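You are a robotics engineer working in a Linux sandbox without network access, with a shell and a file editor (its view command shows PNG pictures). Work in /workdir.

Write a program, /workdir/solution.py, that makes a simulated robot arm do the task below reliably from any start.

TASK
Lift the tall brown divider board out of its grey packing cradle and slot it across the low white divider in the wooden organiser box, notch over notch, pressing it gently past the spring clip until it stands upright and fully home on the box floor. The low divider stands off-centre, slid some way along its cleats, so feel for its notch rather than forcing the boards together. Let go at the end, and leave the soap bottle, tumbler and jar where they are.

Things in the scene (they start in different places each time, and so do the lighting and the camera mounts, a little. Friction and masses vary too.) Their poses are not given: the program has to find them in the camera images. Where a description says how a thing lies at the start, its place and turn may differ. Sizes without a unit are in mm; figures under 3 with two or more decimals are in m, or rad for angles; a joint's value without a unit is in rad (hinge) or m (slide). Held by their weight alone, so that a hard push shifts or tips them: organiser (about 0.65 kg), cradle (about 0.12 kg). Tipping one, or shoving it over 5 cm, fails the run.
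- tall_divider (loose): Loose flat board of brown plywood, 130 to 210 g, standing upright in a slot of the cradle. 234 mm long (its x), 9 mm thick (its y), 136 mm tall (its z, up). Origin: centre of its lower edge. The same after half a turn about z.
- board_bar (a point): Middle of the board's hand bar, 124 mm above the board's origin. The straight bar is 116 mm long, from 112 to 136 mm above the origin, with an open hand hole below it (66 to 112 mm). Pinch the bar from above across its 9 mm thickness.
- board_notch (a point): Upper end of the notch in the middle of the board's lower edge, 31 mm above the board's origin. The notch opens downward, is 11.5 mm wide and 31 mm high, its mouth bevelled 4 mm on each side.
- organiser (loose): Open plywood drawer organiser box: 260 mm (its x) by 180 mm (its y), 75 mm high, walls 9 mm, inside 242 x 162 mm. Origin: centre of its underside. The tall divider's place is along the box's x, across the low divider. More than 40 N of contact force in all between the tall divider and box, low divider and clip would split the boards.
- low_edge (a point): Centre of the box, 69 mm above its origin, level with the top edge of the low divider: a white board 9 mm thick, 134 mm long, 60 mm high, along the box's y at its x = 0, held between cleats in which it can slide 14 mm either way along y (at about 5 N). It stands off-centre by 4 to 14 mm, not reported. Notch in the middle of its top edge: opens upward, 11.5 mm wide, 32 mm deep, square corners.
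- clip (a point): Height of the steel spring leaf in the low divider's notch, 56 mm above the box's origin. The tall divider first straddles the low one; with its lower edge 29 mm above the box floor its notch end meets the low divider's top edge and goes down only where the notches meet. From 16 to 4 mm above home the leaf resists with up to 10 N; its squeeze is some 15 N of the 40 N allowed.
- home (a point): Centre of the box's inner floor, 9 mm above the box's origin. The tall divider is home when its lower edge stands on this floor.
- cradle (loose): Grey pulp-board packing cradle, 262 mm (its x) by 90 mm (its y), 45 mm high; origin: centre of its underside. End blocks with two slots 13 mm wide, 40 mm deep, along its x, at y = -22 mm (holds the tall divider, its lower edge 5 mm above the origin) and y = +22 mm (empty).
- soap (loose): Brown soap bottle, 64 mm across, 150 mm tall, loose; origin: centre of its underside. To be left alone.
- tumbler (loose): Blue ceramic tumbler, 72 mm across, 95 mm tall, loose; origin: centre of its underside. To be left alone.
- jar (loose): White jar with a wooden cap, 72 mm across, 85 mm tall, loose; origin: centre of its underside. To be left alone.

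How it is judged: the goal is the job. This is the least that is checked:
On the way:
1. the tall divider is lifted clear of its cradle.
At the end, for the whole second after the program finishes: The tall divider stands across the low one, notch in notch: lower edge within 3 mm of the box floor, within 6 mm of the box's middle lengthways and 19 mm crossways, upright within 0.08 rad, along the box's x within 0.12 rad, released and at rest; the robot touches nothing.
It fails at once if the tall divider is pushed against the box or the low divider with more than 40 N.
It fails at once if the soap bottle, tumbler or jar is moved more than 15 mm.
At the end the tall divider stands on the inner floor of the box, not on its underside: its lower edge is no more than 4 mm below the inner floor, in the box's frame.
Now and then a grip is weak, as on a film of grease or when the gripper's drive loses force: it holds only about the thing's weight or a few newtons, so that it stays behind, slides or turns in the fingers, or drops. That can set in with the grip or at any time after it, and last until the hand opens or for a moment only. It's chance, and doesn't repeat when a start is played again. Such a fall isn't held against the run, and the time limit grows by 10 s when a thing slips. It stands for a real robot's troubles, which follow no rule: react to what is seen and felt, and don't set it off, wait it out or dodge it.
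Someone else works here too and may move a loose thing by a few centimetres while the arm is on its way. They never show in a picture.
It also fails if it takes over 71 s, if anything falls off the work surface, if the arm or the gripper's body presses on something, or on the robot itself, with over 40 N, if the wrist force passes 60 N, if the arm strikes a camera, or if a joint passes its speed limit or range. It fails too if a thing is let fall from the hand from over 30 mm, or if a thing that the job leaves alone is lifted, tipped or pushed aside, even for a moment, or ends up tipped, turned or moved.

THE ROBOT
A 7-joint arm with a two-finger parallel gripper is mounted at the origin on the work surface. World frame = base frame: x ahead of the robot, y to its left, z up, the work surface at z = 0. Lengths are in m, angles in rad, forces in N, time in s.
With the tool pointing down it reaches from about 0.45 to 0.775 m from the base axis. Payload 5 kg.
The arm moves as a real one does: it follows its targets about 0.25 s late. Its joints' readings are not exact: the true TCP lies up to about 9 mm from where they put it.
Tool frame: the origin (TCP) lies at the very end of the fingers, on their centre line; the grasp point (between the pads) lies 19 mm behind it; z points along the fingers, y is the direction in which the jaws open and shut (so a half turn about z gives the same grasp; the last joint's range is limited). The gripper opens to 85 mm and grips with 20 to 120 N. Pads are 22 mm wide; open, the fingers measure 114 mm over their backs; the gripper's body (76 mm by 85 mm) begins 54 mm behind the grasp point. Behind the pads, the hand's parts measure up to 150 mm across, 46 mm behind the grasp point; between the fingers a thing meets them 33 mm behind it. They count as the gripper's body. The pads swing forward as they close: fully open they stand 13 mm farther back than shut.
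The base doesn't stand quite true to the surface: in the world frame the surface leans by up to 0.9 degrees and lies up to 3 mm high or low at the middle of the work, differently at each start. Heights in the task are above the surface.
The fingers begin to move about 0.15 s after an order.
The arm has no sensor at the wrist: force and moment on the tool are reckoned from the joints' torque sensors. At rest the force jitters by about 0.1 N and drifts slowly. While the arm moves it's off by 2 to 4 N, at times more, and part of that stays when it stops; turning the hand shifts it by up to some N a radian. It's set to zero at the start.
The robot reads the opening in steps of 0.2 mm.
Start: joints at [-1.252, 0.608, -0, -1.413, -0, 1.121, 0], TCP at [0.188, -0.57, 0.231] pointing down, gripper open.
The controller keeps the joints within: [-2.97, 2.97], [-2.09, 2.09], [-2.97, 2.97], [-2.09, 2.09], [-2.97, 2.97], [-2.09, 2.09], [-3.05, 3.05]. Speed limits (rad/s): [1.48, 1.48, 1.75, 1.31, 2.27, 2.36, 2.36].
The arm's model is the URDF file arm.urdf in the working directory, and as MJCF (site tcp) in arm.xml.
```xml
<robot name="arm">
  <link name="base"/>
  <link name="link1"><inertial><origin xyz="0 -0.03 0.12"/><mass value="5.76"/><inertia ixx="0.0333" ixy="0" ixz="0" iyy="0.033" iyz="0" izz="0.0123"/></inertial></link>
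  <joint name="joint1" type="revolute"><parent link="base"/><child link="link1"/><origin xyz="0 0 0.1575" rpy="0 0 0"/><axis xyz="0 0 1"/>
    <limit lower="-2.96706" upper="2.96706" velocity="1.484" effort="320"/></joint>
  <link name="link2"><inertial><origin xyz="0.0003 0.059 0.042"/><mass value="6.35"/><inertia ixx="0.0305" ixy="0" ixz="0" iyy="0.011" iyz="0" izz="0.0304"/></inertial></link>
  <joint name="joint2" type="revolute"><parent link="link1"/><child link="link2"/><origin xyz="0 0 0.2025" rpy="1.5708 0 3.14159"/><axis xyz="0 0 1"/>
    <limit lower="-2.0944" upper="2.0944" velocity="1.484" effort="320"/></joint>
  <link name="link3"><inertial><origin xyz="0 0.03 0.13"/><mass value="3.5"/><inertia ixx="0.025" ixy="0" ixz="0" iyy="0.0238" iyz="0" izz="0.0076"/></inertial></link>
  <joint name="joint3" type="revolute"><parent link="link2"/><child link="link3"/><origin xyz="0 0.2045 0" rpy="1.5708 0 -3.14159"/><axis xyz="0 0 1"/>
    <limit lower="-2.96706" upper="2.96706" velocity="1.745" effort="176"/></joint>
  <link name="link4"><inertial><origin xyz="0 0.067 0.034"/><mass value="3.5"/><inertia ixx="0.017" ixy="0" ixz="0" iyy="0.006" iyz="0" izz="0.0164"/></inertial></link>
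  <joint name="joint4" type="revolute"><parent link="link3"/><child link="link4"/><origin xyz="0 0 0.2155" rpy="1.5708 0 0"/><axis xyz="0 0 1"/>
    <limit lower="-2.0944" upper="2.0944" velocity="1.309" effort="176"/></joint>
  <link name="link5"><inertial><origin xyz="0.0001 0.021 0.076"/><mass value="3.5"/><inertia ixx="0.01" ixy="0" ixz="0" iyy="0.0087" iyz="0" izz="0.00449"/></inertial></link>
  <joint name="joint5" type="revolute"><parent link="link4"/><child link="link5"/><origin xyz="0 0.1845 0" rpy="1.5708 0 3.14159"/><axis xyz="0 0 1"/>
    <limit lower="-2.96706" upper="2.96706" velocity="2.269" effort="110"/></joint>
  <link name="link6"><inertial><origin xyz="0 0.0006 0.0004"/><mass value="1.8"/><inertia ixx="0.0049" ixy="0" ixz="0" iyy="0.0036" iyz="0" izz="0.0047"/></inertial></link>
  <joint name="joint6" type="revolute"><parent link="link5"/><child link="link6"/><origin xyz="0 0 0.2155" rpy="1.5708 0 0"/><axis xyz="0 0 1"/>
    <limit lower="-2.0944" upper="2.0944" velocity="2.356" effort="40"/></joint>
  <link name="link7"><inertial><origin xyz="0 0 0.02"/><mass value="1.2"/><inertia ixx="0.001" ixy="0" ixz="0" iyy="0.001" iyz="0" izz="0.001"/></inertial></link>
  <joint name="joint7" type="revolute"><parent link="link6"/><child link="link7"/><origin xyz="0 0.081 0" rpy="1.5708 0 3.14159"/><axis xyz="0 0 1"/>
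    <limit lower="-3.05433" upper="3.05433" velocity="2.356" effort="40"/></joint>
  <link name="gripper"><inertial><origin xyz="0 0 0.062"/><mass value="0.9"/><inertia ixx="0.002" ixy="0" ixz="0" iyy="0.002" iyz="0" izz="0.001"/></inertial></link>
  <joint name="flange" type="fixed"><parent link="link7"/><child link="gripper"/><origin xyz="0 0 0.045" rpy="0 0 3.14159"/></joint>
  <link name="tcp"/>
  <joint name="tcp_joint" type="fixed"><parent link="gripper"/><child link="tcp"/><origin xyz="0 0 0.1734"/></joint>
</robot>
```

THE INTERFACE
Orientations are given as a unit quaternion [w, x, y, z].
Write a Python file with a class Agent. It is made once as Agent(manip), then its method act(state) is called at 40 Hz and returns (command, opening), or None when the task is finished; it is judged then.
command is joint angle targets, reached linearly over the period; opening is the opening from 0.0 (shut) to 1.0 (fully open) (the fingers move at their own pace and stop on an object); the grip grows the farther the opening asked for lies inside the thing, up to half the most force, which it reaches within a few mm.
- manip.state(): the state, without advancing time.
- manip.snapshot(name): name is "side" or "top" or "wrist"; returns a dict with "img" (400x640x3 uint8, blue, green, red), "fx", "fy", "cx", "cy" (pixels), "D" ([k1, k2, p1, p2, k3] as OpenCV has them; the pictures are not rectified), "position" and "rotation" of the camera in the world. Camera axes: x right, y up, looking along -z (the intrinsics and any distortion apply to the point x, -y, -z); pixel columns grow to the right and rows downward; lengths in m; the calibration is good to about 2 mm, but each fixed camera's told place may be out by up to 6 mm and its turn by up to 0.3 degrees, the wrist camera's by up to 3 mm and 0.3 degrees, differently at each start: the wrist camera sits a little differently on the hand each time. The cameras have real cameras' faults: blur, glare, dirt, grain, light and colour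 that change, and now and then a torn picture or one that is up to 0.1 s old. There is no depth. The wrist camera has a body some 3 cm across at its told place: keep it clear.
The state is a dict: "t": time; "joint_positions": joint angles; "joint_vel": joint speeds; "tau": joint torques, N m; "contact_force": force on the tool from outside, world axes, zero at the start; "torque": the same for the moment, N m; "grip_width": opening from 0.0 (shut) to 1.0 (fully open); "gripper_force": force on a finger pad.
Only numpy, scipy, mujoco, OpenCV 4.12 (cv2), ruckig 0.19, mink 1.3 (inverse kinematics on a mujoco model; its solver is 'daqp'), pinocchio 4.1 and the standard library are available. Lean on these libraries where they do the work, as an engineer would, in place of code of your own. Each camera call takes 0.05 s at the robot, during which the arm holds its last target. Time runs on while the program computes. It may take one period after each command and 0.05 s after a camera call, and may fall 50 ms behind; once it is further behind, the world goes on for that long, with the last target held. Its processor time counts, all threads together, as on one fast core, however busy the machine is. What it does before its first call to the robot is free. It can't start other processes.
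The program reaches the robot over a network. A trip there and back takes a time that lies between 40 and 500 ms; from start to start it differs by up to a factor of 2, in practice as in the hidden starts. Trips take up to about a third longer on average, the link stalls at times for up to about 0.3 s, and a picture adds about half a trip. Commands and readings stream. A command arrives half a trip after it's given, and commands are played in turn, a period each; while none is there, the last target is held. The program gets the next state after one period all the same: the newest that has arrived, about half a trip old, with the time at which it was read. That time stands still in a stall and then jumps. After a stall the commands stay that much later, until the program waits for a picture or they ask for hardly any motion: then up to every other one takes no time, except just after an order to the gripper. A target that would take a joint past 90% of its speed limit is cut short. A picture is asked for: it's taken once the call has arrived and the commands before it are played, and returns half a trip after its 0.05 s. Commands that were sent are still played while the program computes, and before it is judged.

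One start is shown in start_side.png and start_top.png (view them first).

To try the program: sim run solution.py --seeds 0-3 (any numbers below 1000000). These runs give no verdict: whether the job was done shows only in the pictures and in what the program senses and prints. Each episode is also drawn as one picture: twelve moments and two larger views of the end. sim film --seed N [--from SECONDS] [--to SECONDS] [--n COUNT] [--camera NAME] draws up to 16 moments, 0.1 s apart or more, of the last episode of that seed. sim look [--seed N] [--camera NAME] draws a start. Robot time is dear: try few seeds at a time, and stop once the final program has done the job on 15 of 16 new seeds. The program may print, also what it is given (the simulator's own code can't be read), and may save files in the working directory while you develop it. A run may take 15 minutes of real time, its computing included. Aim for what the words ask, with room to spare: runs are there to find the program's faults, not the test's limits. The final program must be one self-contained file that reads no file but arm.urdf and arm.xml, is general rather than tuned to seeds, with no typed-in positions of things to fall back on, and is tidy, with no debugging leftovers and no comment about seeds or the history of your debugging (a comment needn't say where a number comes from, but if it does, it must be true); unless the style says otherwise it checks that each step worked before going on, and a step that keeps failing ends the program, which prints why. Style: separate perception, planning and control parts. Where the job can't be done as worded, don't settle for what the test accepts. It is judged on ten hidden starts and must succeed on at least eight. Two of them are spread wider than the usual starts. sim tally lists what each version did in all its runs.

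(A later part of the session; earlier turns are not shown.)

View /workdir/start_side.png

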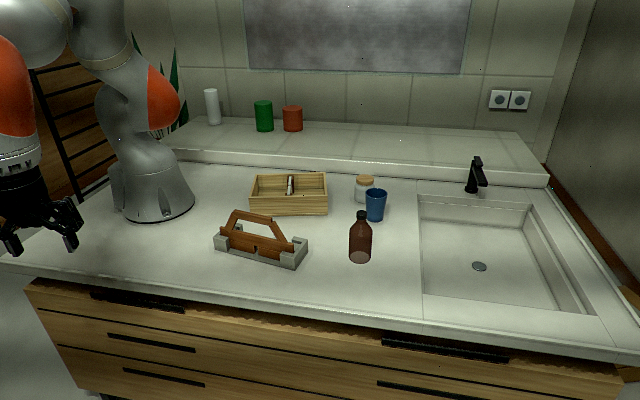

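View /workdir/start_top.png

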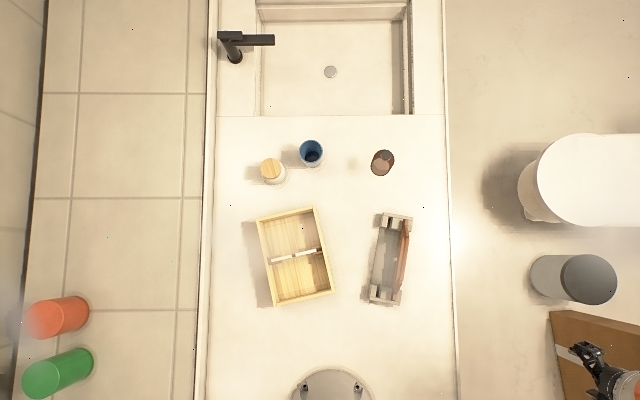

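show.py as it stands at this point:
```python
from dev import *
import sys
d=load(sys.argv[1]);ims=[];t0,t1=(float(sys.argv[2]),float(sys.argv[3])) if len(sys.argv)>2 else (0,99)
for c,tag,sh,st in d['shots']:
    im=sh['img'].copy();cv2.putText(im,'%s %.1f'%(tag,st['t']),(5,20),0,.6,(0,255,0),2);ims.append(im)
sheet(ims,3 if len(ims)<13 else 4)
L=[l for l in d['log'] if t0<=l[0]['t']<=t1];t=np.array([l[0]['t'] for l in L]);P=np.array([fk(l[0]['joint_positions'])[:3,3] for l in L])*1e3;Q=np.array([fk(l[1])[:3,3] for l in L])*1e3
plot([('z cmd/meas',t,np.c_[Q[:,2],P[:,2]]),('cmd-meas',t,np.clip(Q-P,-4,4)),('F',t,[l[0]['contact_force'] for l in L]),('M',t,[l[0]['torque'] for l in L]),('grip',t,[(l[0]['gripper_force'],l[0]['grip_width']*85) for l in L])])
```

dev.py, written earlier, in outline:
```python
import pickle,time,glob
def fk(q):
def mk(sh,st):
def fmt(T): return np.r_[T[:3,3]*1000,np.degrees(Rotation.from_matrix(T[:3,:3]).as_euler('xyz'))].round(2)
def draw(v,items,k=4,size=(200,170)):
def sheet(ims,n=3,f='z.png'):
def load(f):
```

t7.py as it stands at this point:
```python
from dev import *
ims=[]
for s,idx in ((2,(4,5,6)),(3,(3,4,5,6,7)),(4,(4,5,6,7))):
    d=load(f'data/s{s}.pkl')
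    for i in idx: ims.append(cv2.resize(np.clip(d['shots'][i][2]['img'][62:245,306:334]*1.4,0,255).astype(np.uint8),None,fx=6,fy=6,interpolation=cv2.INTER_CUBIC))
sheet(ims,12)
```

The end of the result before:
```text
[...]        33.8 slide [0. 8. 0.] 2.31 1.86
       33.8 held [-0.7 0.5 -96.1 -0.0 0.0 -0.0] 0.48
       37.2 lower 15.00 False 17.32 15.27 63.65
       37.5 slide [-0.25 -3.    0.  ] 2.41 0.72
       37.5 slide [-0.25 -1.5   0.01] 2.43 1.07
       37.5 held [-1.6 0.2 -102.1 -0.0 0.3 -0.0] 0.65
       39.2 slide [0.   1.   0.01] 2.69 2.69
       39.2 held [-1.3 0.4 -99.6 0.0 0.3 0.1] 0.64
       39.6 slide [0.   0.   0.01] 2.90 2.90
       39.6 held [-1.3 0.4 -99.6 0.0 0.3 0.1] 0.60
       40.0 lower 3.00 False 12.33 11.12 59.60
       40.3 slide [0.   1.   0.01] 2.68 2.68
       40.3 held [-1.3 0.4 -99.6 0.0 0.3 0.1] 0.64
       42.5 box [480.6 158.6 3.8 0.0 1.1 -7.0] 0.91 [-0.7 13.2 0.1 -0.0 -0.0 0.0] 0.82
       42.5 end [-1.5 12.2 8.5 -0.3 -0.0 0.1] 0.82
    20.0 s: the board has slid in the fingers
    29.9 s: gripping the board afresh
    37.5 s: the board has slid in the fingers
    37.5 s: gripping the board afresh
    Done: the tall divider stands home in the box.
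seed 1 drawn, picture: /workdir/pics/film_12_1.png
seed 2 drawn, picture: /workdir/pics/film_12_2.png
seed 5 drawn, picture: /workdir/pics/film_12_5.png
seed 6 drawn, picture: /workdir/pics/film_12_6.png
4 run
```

```bash
cd /workdir; python show.py data/s6.pkl 8 44; cat > t7.py <<'E'
from dev import *
import sys
ims=[]
for s in sys.argv[1:]:
    d=load(f'data/s{s}.pkl')
    for c,_,sh,st in d['shots']:
        if c=='wrist' and st['grip_width']<.2:
            im=cv2.resize(np.clip(sh['img'][55:240,304:336]*1.3,0,255).astype(np.uint8),None,fx=4,fy=4,interpolation=cv2.INTER_CUBIC);cv2.putText(im,'%s %.1f'%(s,st['t']),(2,14),0,.5,(0,0,255));ims.append(im)
sheet(ims,15)
E
python t7.py 6 1 2
```

View /workdir/z.png

View /workdir/z2.png

View /workdir/pics/film_12_6.png

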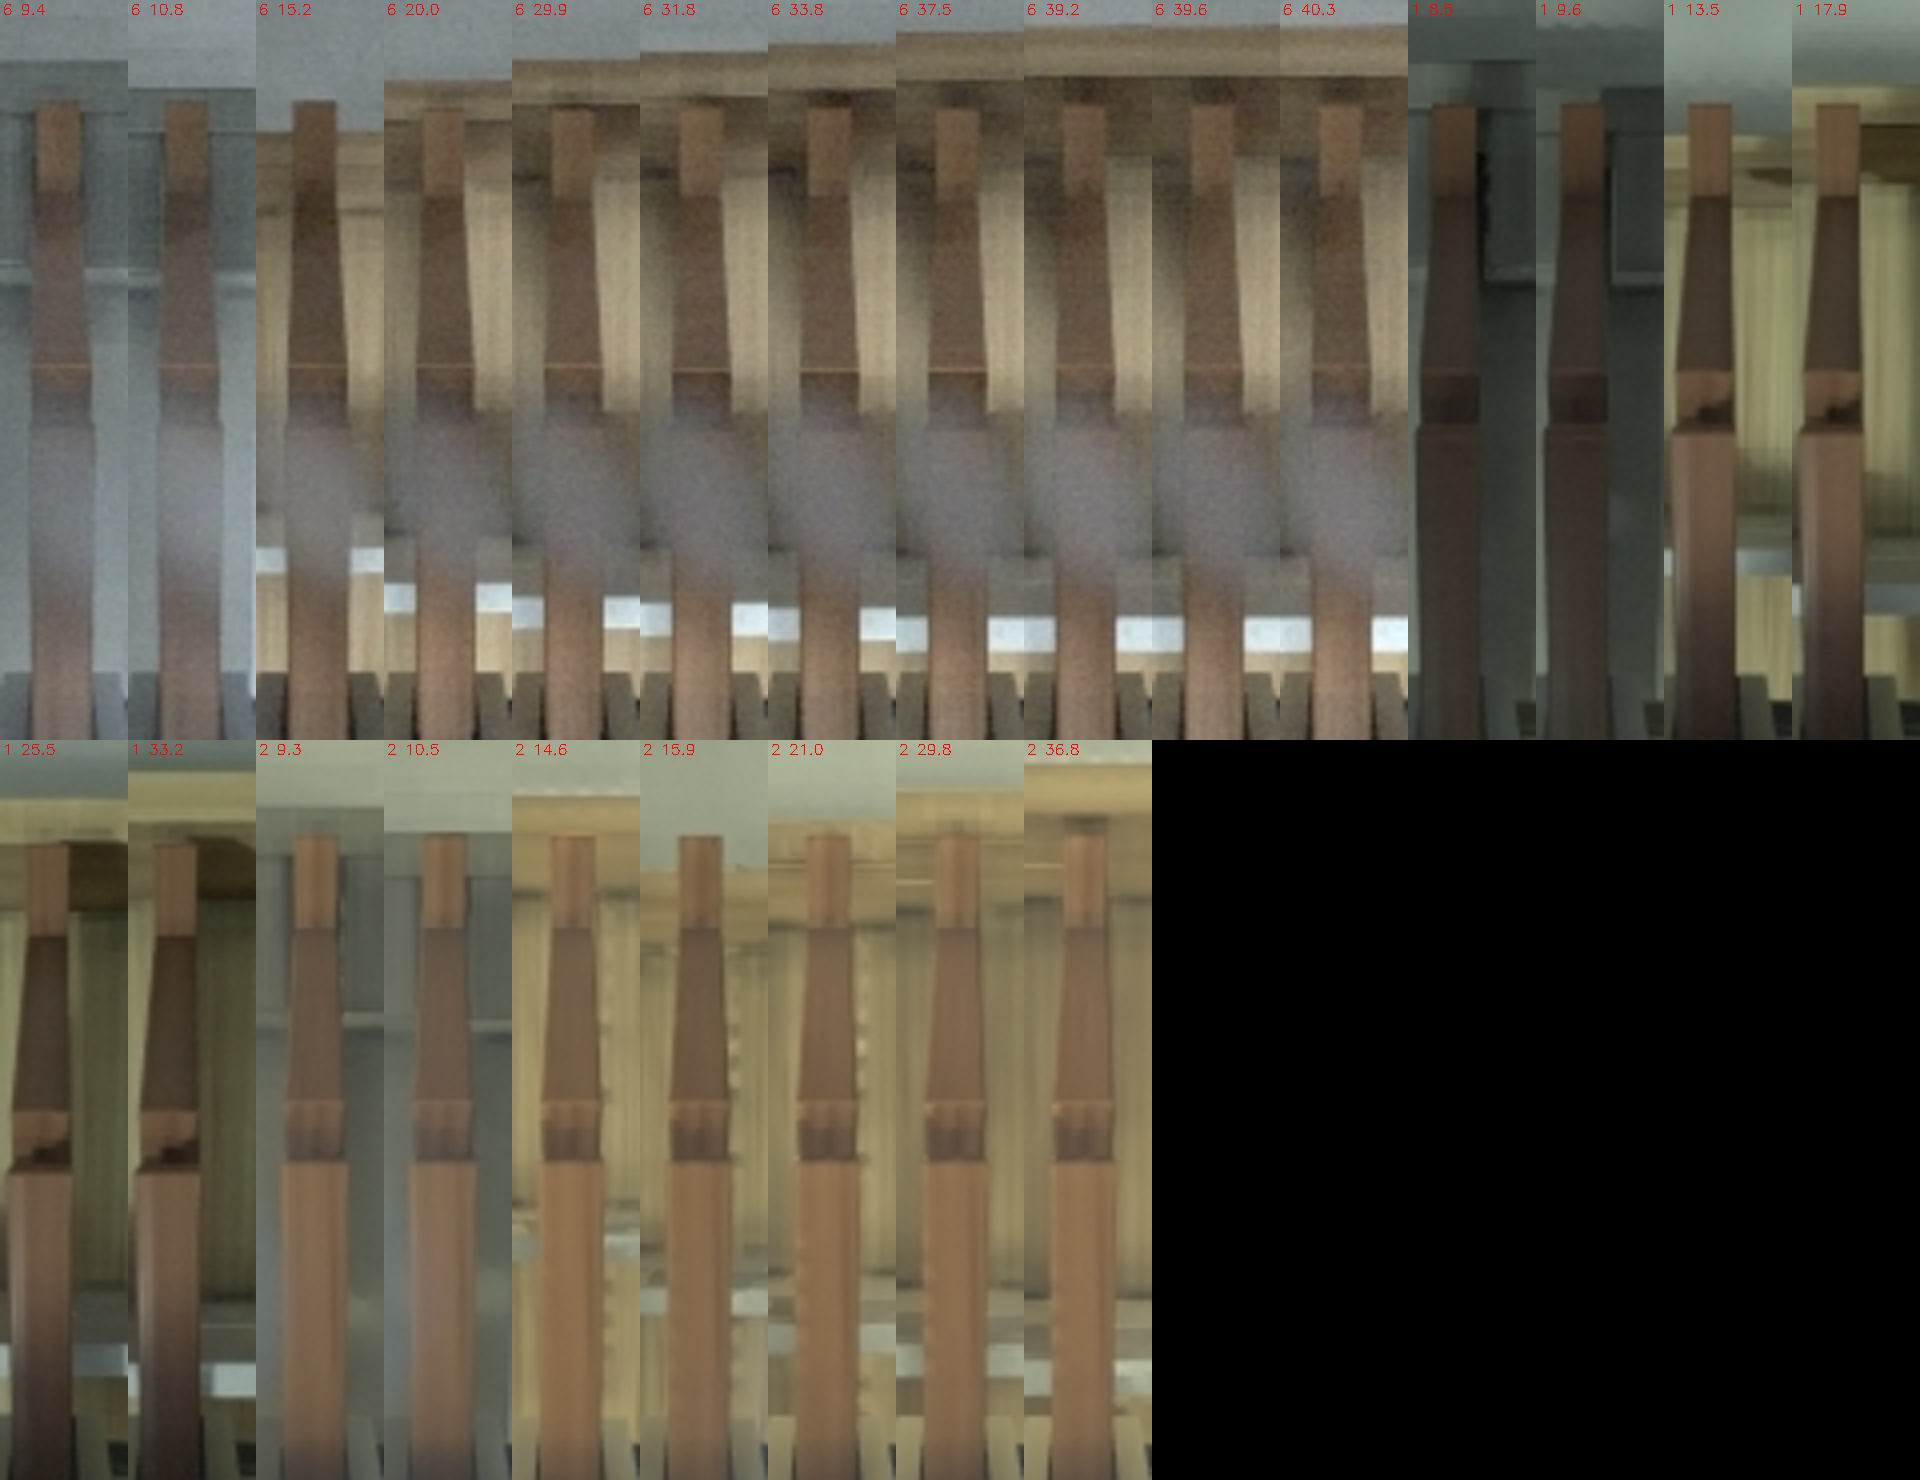

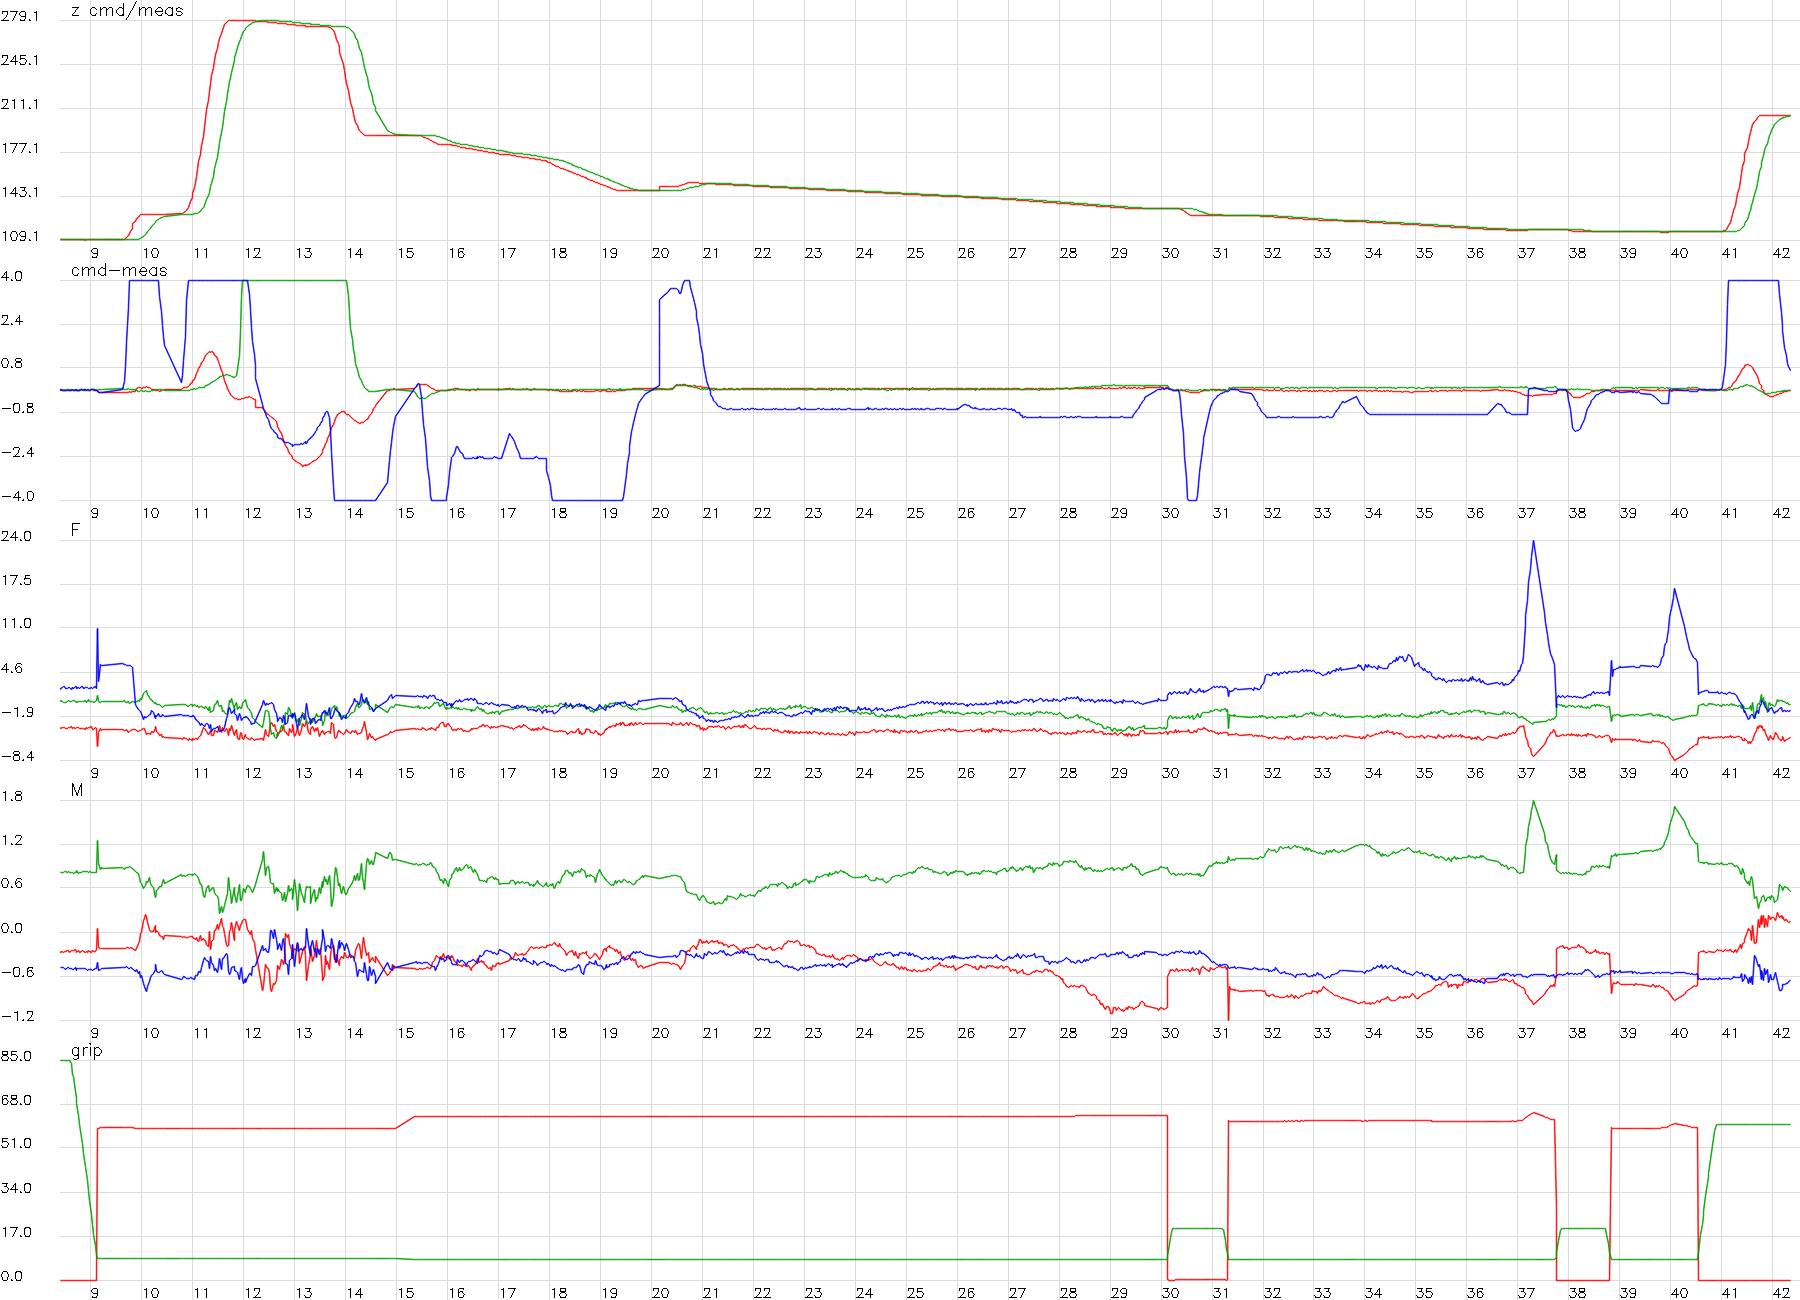

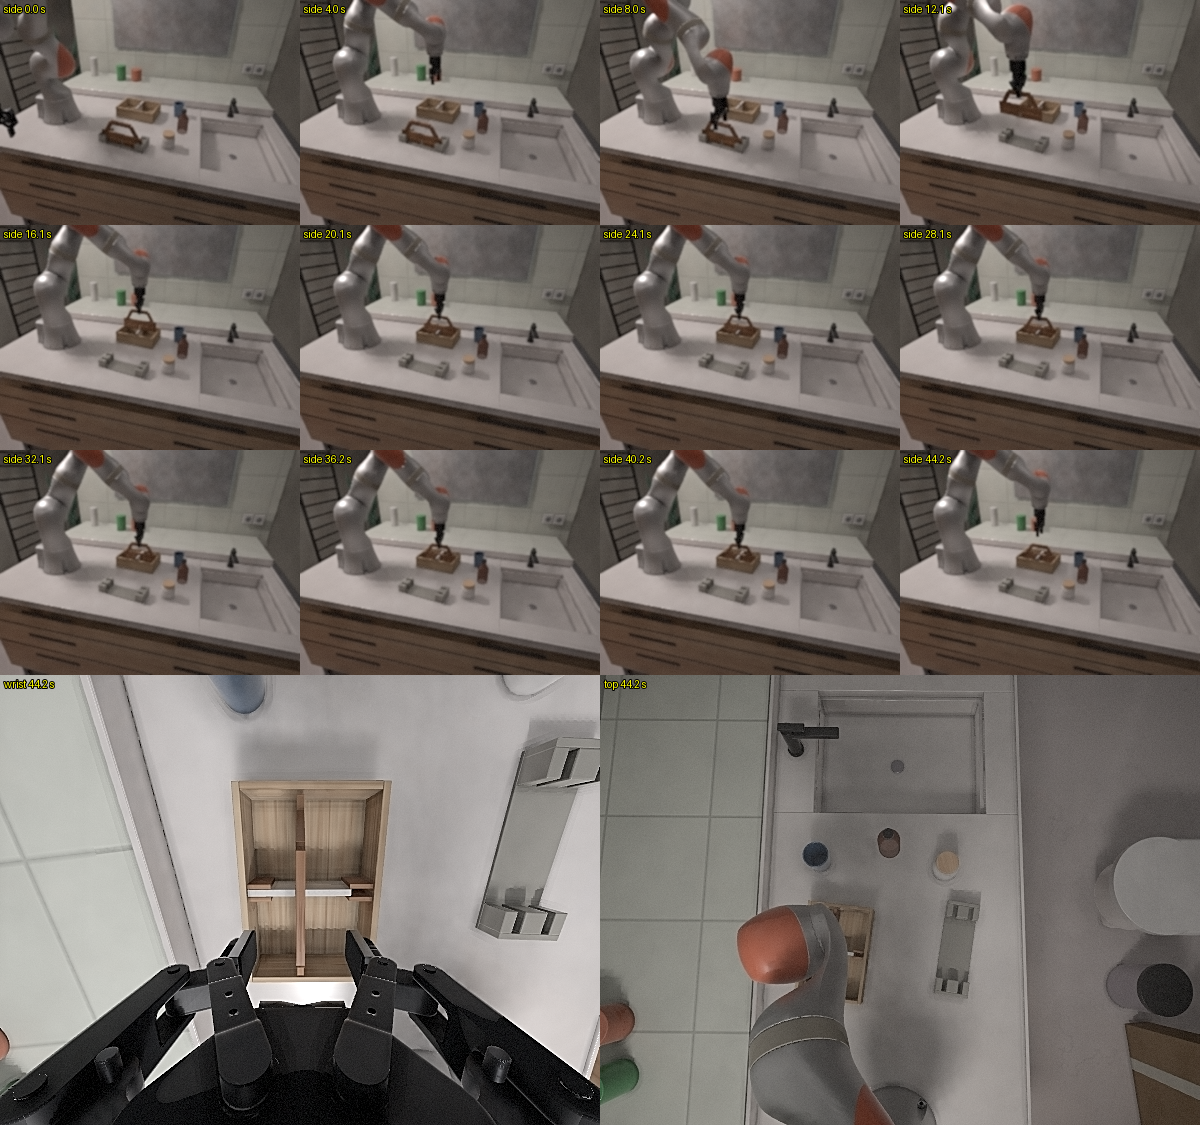

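```bash
cd /workdir; cat > t8.py <<'E'
from dev import *
import sys
S=[]
for s in sys.argv[1:]:
    d=load(f'data/s{s}.pkl');L=d['log'];te=max(l[0]['t'] for l in L if l[2]==0);L=[l for l in L if te-9<l[0]['t']<te+.6]
    t=np.array([l[0]['t'] for l in L]);F=np.array([l[0]['contact_force'] for l in L]);S.append((s,t,F-F[-1]))
    z=np.array([fk(l[0]['joint_positions'])[2,3] for l in L])*1e3;k=F[:,2].argmax();print(s,[(round(z[i]-z[k],2),round(F[i,2]-F[-1,2],1)) for i in range(k-48,k+1,4)])
plot(S)
E
python t8.py 1 2 3 5 | sed 's/np.float64//g'
```

View /workdir/z2.png

```text
1 [((1.26), (1.0)), ((1.1), (1.4)), ((0.96), (0.8)), ((0.84), (1.3)), ((0.73), (0.8)), ((0.58), (1.1)), ((0.45), (1.2)), ((0.32), (1.2)), ((0.21), (1.6)), ((0.11), (2.6)), ((0.07), (7.0)), ((0.02), (12.1)), ((0.0), (15.3))]
2 [((1.47), (1.6)), ((1.33), (1.3)), ((1.2), (1.0)), ((1.04), (1.3)), ((0.92), (1.2)), ((0.76), (0.9)), ((0.64), (1.4)), ((0.49), (1.0)), ((0.35), (1.3)), ((0.2), (1.6)), ((0.07), (3.5)), ((0.02), (10.4)), ((0.0), (15.7))]
3 [((1.1), (1.1)), ((0.97), (0.8)), ((0.88), (0.8)), ((0.74), (1.4)), ((0.62), (1.2)), ((0.51), (1.6)), ((0.41), (1.0)), ((0.3), (1.1)), ((0.17), (1.6)), ((0.07), (3.9)), ((0.05), (8.1)), ((0.03), (11.5)), ((0.0), (14.1))]
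5 [((1.64), (2.0)), ((1.46), (2.2)), ((1.34), (2.3)), ((1.2), (2.7)), ((1.07), (2.9)), ((0.91), (2.0)), ((0.74), (2.5)), ((0.61), (2.3)), ((0.46), (1.6)), ((0.3), (2.2)), ((0.15), (6.1)), ((0.04), (11.4)), ((0.0), (19.6))]
```

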